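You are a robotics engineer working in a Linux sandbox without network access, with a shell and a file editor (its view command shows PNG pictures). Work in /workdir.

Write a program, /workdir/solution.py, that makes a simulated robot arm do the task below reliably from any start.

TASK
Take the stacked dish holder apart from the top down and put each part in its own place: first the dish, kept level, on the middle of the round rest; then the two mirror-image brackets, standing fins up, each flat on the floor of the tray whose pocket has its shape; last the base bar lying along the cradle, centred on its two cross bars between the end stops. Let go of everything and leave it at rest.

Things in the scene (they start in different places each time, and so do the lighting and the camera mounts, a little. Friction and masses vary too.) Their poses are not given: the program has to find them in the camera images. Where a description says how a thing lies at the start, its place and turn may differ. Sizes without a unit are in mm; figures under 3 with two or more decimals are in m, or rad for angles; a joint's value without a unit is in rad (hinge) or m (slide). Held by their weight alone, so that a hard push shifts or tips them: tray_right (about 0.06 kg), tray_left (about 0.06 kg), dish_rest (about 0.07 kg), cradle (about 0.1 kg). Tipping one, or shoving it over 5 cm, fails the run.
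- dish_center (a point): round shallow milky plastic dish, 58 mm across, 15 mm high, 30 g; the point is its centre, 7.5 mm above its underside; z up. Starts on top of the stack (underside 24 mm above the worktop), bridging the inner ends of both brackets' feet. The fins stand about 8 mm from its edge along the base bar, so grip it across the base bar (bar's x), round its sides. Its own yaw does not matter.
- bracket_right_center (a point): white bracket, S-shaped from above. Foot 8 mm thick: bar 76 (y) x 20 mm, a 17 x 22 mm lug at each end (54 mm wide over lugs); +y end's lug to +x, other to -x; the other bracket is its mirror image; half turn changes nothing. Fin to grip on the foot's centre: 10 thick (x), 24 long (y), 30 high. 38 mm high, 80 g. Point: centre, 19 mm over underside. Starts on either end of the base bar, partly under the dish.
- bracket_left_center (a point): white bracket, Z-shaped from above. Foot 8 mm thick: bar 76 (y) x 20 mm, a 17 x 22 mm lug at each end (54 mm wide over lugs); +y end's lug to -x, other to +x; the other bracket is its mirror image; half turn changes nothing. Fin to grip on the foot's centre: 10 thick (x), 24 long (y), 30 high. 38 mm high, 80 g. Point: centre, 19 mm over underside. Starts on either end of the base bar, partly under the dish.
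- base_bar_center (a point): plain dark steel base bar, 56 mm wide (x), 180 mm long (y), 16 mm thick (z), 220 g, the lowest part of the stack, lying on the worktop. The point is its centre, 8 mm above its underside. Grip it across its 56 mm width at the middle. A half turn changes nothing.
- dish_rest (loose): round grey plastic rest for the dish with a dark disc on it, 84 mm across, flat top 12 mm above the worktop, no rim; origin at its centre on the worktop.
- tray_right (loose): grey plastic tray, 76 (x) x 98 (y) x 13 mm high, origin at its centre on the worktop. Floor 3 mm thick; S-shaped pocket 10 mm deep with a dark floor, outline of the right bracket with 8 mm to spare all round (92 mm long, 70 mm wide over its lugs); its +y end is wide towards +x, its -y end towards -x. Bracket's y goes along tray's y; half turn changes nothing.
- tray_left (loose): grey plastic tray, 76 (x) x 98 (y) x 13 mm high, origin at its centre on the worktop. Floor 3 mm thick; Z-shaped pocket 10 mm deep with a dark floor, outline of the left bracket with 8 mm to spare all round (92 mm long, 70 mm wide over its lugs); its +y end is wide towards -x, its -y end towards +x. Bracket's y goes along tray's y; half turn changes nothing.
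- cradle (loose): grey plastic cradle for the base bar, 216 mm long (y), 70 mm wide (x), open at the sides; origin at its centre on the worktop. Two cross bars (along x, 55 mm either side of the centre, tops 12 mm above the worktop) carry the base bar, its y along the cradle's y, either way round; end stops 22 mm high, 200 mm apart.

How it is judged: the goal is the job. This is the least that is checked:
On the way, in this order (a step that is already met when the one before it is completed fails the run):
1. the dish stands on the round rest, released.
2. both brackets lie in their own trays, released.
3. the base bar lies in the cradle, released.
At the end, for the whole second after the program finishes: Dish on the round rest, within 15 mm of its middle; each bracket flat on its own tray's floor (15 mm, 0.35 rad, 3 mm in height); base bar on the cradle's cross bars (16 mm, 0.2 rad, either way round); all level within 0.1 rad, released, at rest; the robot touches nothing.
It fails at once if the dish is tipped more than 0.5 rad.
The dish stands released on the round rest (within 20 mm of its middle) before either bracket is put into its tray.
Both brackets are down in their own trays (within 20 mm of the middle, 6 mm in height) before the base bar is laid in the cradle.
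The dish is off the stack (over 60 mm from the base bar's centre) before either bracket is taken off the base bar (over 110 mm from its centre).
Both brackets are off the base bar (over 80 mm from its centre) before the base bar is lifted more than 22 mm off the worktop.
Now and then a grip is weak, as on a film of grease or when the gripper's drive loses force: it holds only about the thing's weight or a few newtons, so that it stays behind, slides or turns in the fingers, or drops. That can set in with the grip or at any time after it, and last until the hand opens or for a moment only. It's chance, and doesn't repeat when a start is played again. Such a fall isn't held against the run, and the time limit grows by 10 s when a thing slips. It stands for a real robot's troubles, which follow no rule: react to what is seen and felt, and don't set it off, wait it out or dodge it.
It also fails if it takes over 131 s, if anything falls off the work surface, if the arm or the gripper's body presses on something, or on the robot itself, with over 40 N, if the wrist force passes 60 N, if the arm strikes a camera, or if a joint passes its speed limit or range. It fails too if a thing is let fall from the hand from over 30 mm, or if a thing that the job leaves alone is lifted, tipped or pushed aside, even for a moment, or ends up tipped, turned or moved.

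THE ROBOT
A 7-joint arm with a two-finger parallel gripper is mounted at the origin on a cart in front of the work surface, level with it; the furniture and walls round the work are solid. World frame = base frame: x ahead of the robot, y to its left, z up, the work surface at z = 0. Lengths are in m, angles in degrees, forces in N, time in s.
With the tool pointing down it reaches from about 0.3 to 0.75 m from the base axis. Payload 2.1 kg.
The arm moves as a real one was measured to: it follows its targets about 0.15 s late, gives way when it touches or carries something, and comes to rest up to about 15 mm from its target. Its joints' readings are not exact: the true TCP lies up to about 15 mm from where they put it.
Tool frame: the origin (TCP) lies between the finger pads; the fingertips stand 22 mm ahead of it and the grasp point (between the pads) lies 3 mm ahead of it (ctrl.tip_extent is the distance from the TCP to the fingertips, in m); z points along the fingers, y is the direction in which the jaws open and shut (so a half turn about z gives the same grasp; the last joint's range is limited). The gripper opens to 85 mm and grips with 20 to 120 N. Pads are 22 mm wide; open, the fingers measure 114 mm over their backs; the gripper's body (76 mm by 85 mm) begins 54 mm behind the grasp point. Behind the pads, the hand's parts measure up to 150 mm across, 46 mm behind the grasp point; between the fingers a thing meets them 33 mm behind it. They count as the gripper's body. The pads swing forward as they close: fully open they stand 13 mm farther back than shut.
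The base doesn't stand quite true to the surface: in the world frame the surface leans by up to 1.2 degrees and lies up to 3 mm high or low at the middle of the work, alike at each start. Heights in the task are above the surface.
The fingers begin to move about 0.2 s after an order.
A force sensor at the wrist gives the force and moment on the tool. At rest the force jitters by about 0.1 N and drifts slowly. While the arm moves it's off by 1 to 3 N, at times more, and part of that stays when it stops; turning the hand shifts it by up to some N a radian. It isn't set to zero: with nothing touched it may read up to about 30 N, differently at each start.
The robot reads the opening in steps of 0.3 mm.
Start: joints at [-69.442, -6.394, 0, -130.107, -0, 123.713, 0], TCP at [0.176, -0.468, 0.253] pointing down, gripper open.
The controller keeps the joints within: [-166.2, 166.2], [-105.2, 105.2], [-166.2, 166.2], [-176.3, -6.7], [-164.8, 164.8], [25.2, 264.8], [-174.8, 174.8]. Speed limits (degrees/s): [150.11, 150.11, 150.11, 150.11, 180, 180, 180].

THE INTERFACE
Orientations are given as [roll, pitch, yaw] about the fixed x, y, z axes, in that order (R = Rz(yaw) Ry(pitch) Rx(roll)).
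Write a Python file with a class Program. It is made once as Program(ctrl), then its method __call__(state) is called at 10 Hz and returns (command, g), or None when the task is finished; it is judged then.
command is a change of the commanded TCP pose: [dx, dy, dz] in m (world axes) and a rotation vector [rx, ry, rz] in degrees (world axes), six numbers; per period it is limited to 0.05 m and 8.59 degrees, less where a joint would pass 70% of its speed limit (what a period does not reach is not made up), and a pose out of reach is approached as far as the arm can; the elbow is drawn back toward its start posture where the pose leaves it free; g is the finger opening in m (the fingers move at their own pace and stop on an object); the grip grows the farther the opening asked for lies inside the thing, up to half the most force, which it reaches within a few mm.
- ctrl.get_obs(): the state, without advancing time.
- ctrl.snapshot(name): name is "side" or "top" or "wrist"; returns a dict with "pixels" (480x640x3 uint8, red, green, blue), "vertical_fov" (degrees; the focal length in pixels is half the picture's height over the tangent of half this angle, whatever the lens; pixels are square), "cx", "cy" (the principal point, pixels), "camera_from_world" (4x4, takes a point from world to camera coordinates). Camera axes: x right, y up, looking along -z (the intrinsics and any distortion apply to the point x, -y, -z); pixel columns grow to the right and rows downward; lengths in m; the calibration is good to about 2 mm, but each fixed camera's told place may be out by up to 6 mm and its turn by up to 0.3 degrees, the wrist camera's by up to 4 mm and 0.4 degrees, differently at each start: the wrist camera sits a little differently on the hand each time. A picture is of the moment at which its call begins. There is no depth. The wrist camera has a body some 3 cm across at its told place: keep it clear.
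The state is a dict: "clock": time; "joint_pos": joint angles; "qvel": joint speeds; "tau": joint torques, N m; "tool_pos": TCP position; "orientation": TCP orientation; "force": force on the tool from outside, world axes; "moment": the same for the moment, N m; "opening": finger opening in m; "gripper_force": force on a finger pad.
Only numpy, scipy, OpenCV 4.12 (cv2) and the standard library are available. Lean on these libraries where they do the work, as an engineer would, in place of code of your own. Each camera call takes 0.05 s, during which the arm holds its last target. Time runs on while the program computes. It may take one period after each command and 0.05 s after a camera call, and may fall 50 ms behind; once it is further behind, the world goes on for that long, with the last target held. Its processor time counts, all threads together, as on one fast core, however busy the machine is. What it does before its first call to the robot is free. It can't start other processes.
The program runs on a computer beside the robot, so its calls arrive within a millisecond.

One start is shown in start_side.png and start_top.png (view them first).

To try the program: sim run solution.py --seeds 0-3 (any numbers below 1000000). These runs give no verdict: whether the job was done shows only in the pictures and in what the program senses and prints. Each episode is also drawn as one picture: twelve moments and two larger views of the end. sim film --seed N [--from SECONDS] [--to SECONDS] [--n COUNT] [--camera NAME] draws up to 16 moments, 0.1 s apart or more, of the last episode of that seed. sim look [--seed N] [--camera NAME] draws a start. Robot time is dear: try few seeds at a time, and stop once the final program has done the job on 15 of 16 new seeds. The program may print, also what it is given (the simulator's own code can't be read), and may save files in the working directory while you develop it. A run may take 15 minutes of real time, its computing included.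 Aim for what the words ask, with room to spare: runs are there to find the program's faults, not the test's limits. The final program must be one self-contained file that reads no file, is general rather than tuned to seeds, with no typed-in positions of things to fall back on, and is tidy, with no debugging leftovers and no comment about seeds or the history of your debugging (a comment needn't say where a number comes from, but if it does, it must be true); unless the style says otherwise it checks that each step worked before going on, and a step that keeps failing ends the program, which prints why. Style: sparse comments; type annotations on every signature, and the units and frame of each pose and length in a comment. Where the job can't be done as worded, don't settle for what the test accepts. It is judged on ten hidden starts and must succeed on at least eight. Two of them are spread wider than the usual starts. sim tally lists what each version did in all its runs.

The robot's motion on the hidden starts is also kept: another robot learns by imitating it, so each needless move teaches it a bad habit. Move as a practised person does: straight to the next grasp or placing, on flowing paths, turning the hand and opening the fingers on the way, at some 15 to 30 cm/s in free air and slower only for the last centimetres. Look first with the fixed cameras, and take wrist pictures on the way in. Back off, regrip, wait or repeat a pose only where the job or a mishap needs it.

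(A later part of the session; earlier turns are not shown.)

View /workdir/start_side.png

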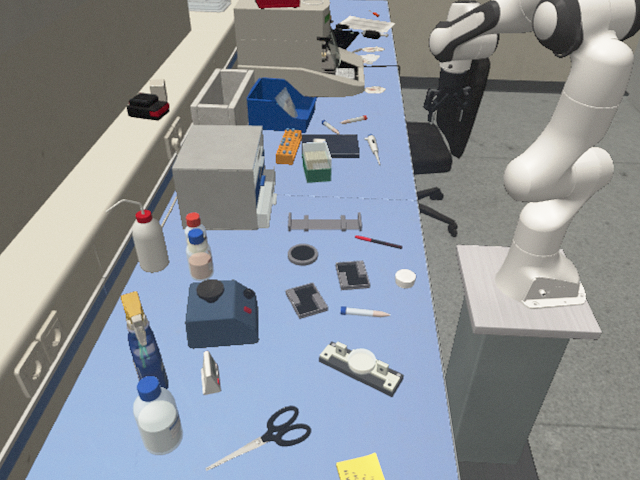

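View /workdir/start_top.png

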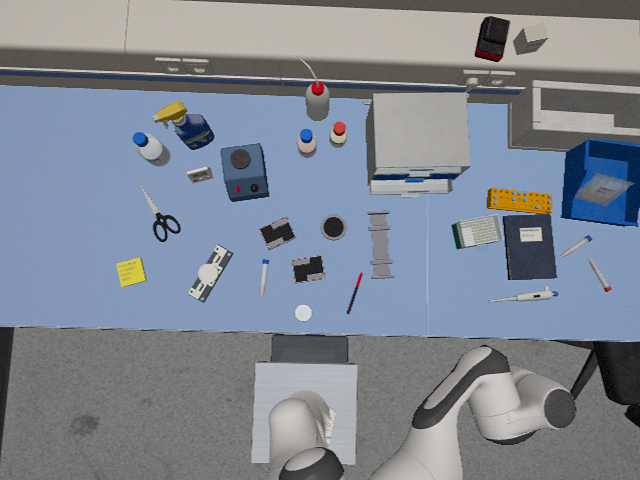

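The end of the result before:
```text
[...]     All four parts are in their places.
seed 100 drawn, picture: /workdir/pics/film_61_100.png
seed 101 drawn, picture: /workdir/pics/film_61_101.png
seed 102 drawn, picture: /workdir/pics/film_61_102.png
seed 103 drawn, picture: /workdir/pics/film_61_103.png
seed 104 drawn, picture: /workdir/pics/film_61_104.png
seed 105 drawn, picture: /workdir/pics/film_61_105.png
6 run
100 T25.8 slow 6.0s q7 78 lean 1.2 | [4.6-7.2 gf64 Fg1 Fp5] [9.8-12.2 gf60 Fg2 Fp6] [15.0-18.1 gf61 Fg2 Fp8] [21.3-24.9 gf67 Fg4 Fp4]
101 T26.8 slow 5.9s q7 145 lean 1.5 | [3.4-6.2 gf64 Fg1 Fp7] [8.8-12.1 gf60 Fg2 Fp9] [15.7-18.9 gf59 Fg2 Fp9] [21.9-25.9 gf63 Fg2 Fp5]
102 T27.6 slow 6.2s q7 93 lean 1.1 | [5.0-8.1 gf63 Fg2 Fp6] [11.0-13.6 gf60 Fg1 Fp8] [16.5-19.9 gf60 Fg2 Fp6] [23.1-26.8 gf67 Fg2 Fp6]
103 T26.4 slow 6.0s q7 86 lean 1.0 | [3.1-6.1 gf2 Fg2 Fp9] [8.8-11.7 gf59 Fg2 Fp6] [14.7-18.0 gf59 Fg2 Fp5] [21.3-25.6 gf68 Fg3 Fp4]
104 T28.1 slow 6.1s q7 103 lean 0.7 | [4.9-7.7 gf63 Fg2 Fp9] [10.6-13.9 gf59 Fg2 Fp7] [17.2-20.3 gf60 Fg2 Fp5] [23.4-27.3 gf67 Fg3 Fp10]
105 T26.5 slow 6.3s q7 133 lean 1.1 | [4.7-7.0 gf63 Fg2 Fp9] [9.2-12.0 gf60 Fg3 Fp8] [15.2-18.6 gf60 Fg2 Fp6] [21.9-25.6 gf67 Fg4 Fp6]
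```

```bash
cd /workdir && cat > ends.py <<'P'
import cv2,sys,glob,os,numpy as np
ims=[]
for s in sys.argv[1:]:
    f=max(glob.glob(f'pics/film_*_{s}.png'),key=os.path.getmtime);im=cv2.imread(f)
    a=cv2.resize(im[450:675,900:1200][60:190,60:233],(400,300),interpolation=2);b=cv2.resize(im[675:,:600],(400,300),interpolation=3);c=cv2.resize(im[800:1010,720:1000],(400,300),interpolation=2)
    r=np.hstack([a,b,c]);cv2.putText(r,s,(5,25),0,.9,(0,255,255),2);ims.append(r)
cv2.imwrite('m.png',np.vstack(ims))
P
python3 ends.py 100 101 102 103 104 105
```

View /workdir/m.png

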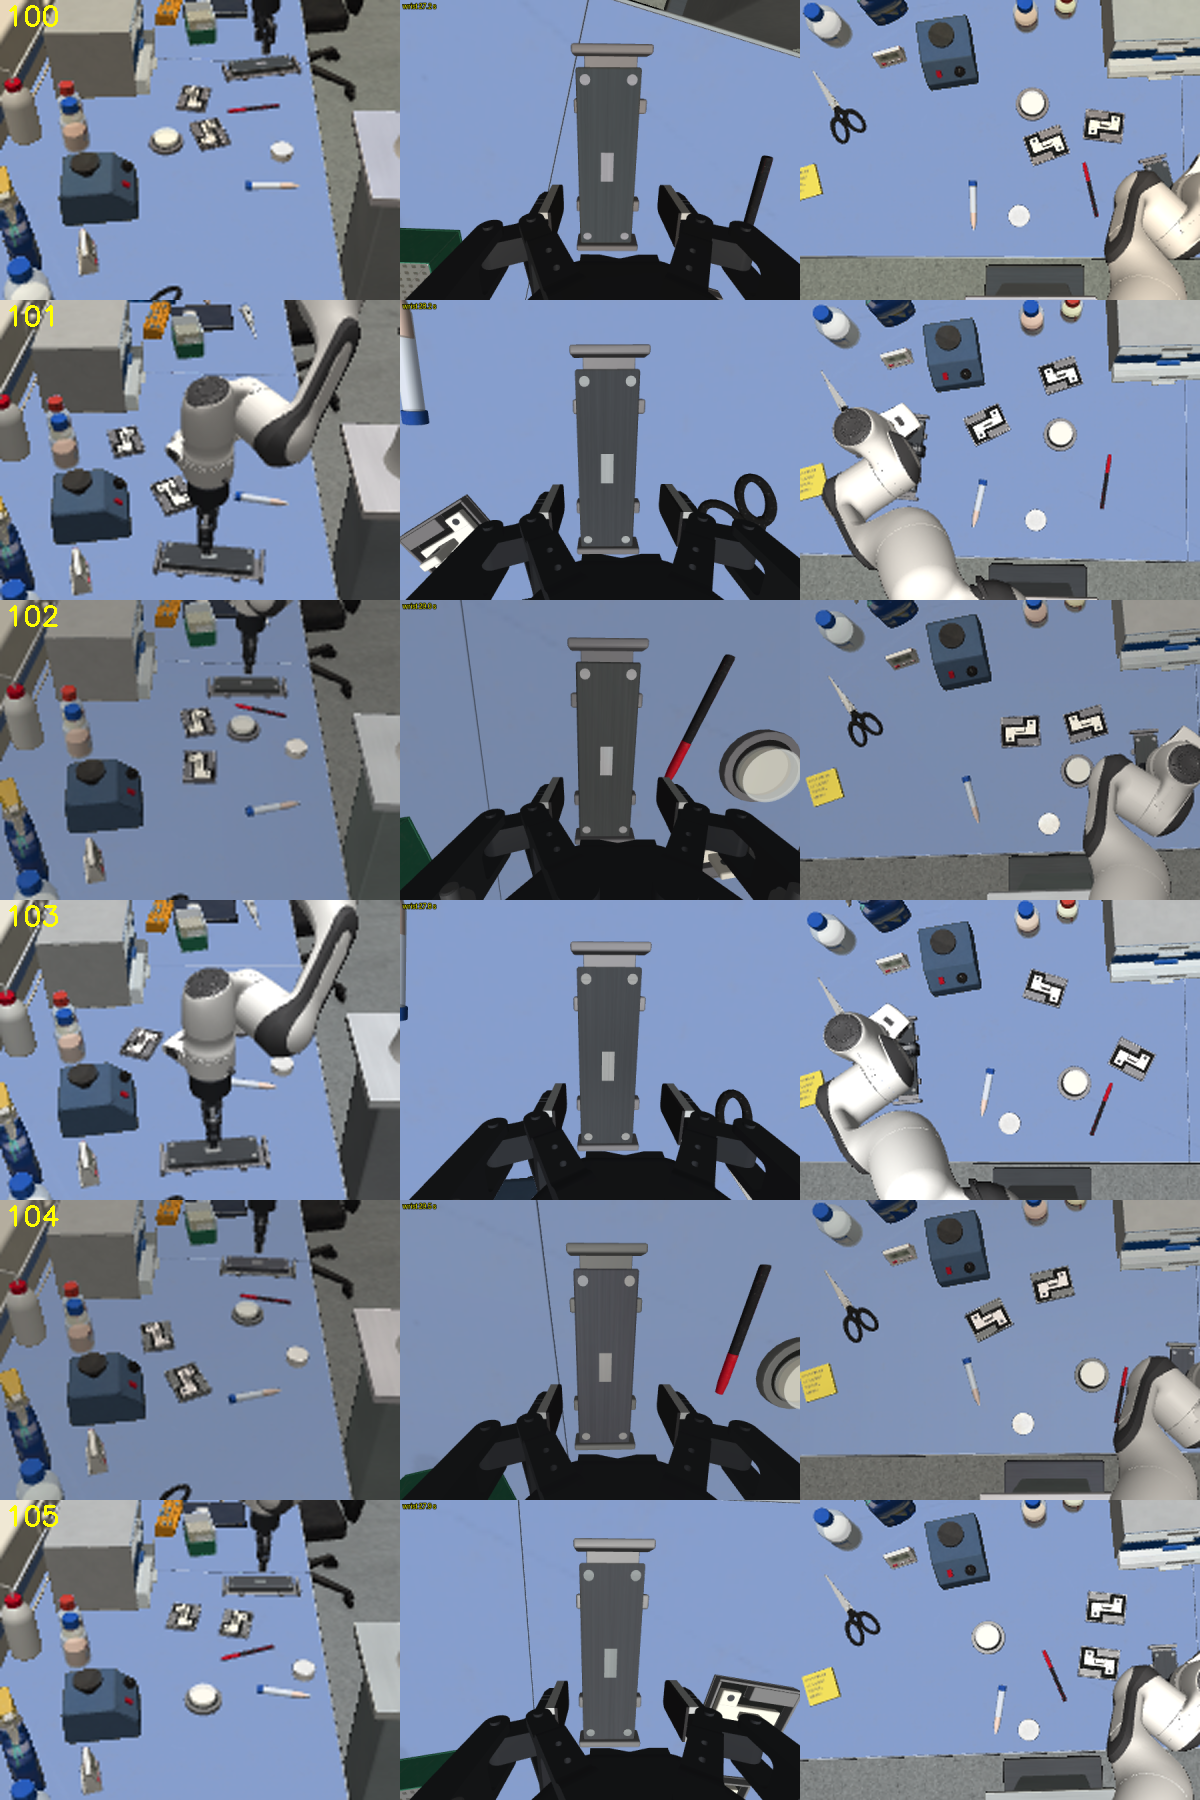

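```bash
cd /workdir && sim run solution.py --seeds 106-110; python3 ends.py 106 107 108 109 110
```

View /workdir/m.png

```text
seed 106: ran (25.48 s, 0.78 s of it while the program computed)
  peaks (forces smoothed over 0.04 s; joint_speed as a share of its limit): {'wrist_N': 12.86, 'joint_speed': 0.52}
  printed:
    All four parts are in their places.
seed 107: ran (29.62 s, 0.82 s of it while the program computed)
  peaks (forces smoothed over 0.04 s; joint_speed as a share of its limit): {'wrist_N': 9.91, 'joint_speed': 0.39}
  printed:
    All four parts are in their places.
seed 108: ran (31.35 s, 0.8 s of it while the program computed)
  peaks (forces smoothed over 0.04 s; joint_speed as a share of its limit): {'wrist_N': 12.4, 'joint_speed': 0.33}
  printed:
    All four parts are in their places.
seed 109: ran (25.25 s, 0.8 s of it while the program computed)
  peaks (forces smoothed over 0.04 s; joint_speed as a share of its limit): {'wrist_N': 10.79, 'joint_speed': 0.36}
  printed:
    All four parts are in their places.
seed 110: ran (25.12 s, 0.77 s of it while the program computed)
  peaks (forces smoothed over 0.04 s; joint_speed as a share of its limit): {'wrist_N': 11.17, 'joint_speed': 0.4}
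  printed:
    All four parts are in their places.
seed 106 drawn, picture: /workdir/pics/film_66_106.png
seed 107 drawn, picture: /workdir/pics/film_66_107.png
seed 108 drawn, picture: /workdir/pics/film_66_108.png
seed 109 drawn, picture: /workdir/pics/film_66_109.png
seed 110 drawn, picture: /workdir/pics/film_66_110.png
5 run
```

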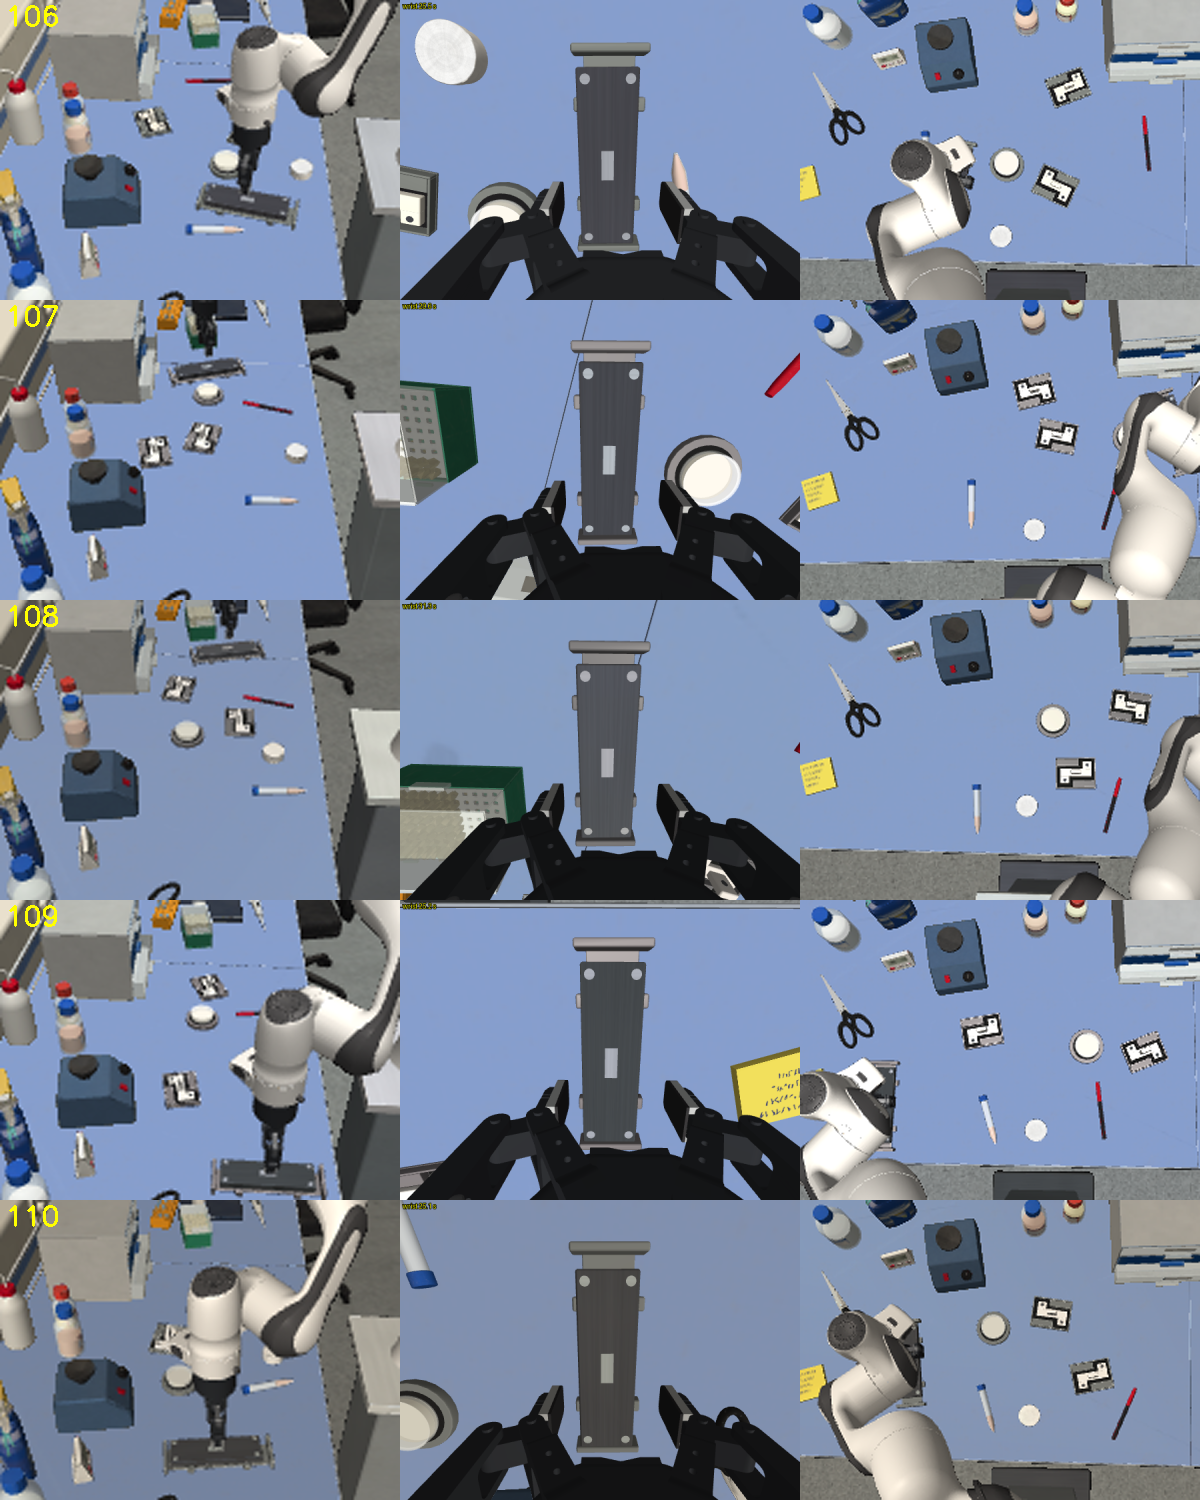

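```bash
cd /workdir && sim run solution.py --seeds 111-115; python3 ends.py 111 112 113 114 115; sim tally | tail -6
```

View /workdir/m.png

```text
seed 111: ran (26.7 s, 0.75 s of it while the program computed)
  peaks (forces smoothed over 0.04 s; joint_speed as a share of its limit): {'wrist_N': 12.55, 'joint_speed': 0.49}
  printed:
    All four parts are in their places.
seed 112: ran (30.37 s, 0.77 s of it while the program computed)
  peaks (forces smoothed over 0.04 s; joint_speed as a share of its limit): {'wrist_N': 12.96, 'joint_speed': 0.31}
  printed:
    All four parts are in their places.
seed 113: ran (31.57 s, 0.77 s of it while the program computed)
  peaks (forces smoothed over 0.04 s; joint_speed as a share of its limit): {'wrist_N': 12.21, 'joint_speed': 0.46}
  printed:
    All four parts are in their places.
seed 114: ran (26.82 s, 0.72 s of it while the program computed)
  peaks (forces smoothed over 0.04 s; joint_speed as a share of its limit): {'wrist_N': 13.98, 'joint_speed': 0.52}
  printed:
    All four parts are in their places.
seed 115: ran (27.66 s, 0.81 s of it while the program computed)
  peaks (forces smoothed over 0.04 s; joint_speed as a share of its limit): {'wrist_N': 9.96, 'joint_speed': 0.47}
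  printed:
    All four parts are in their places.
seed 111 drawn, picture: /workdir/pics/film_71_111.png
seed 112 drawn, picture: /workdir/pics/film_71_112.png
seed 113 drawn, picture: /workdir/pics/film_71_113.png
seed 114 drawn, picture: /workdir/pics/film_71_114.png
seed 115 drawn, picture: /workdir/pics/film_71_115.png
5 run
version 10, dev.py: 4 runs, on seeds 14-17; peak wrist force 19 N, highest fall 48 mm, largest shift of a thing to be left alone 0 mm
version 11, dev.py: 1 runs, on seeds 13; peak wrist force 11 N, highest fall 0 mm, largest shift of a thing to be left alone 0 mm
version 12, dev.py: 4 runs, on seeds 17-20; peak wrist force 15 N, highest fall 41 mm, largest shift of a thing to be left alone 3 mm
version 13, dev.py: 2 runs, on seeds 17,20; peak wrist force 12 N, highest fall 49 mm, largest shift of a thing to be left alone 0 mm
version 14, dev.py: 6 runs, on seeds 100-105; peak wrist force 12 N, highest fall 0 mm, largest shift of a thing to be left alone 0 mm
version 15, solution.py as it stands: 10 runs, on seeds 106-115; peak wrist force 14 N, highest fall 0 mm, largest shift of a thing to be left alone 0 mm
```

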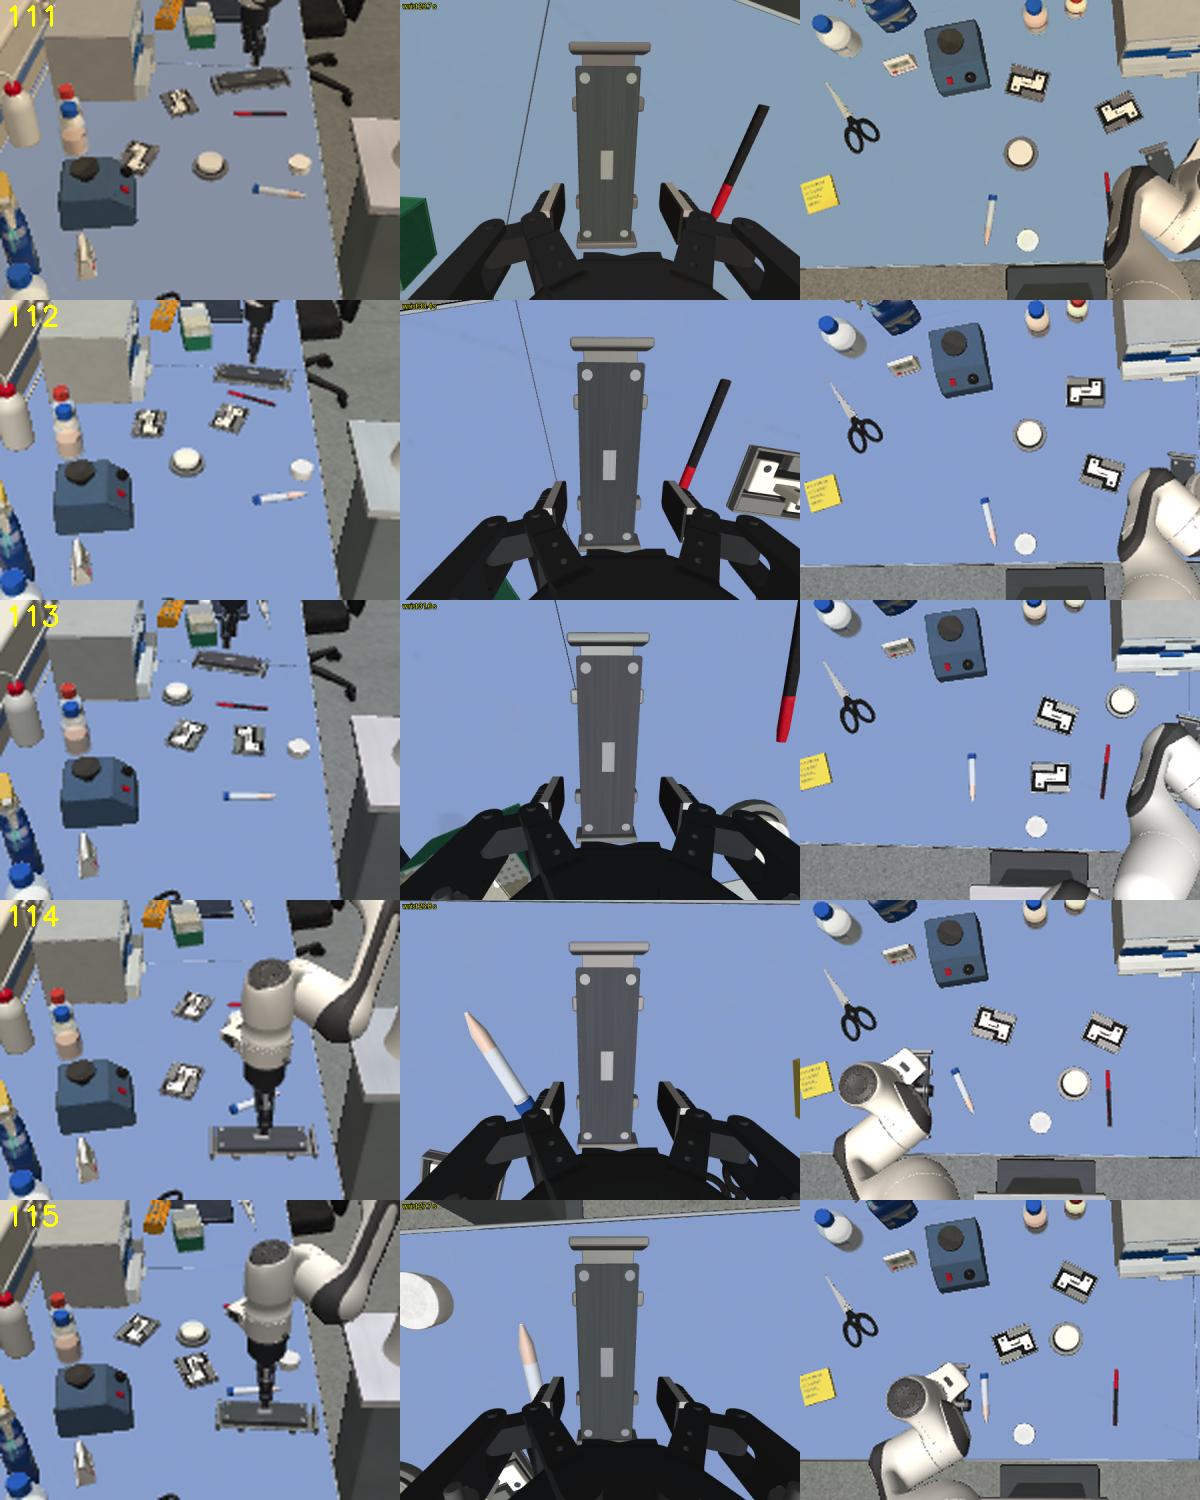

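```bash
cd /workdir && cat p1.py p2.py | cmp - solution.py && grep -nE "print\(|open\(|seed|debug|TODO|^import|^from" solution.py; wc -l solution.py
```

```text
7:from __future__ import annotations
9:from collections import Counter, deque
10:from dataclasses import dataclass, field
11:from typing import Any, Callable, Iterable, Iterator, NamedTuple
13:import cv2
14:import numpy as np
15:from scipy.optimize import least_squares
16:from scipy.spatial.transform import Rotation
738:            print(f"Stopped: {failure}.")
759:                print("All four parts are in their places.")
767:                print(f"Trying again: {mishap}.")
1130 solution.py
```

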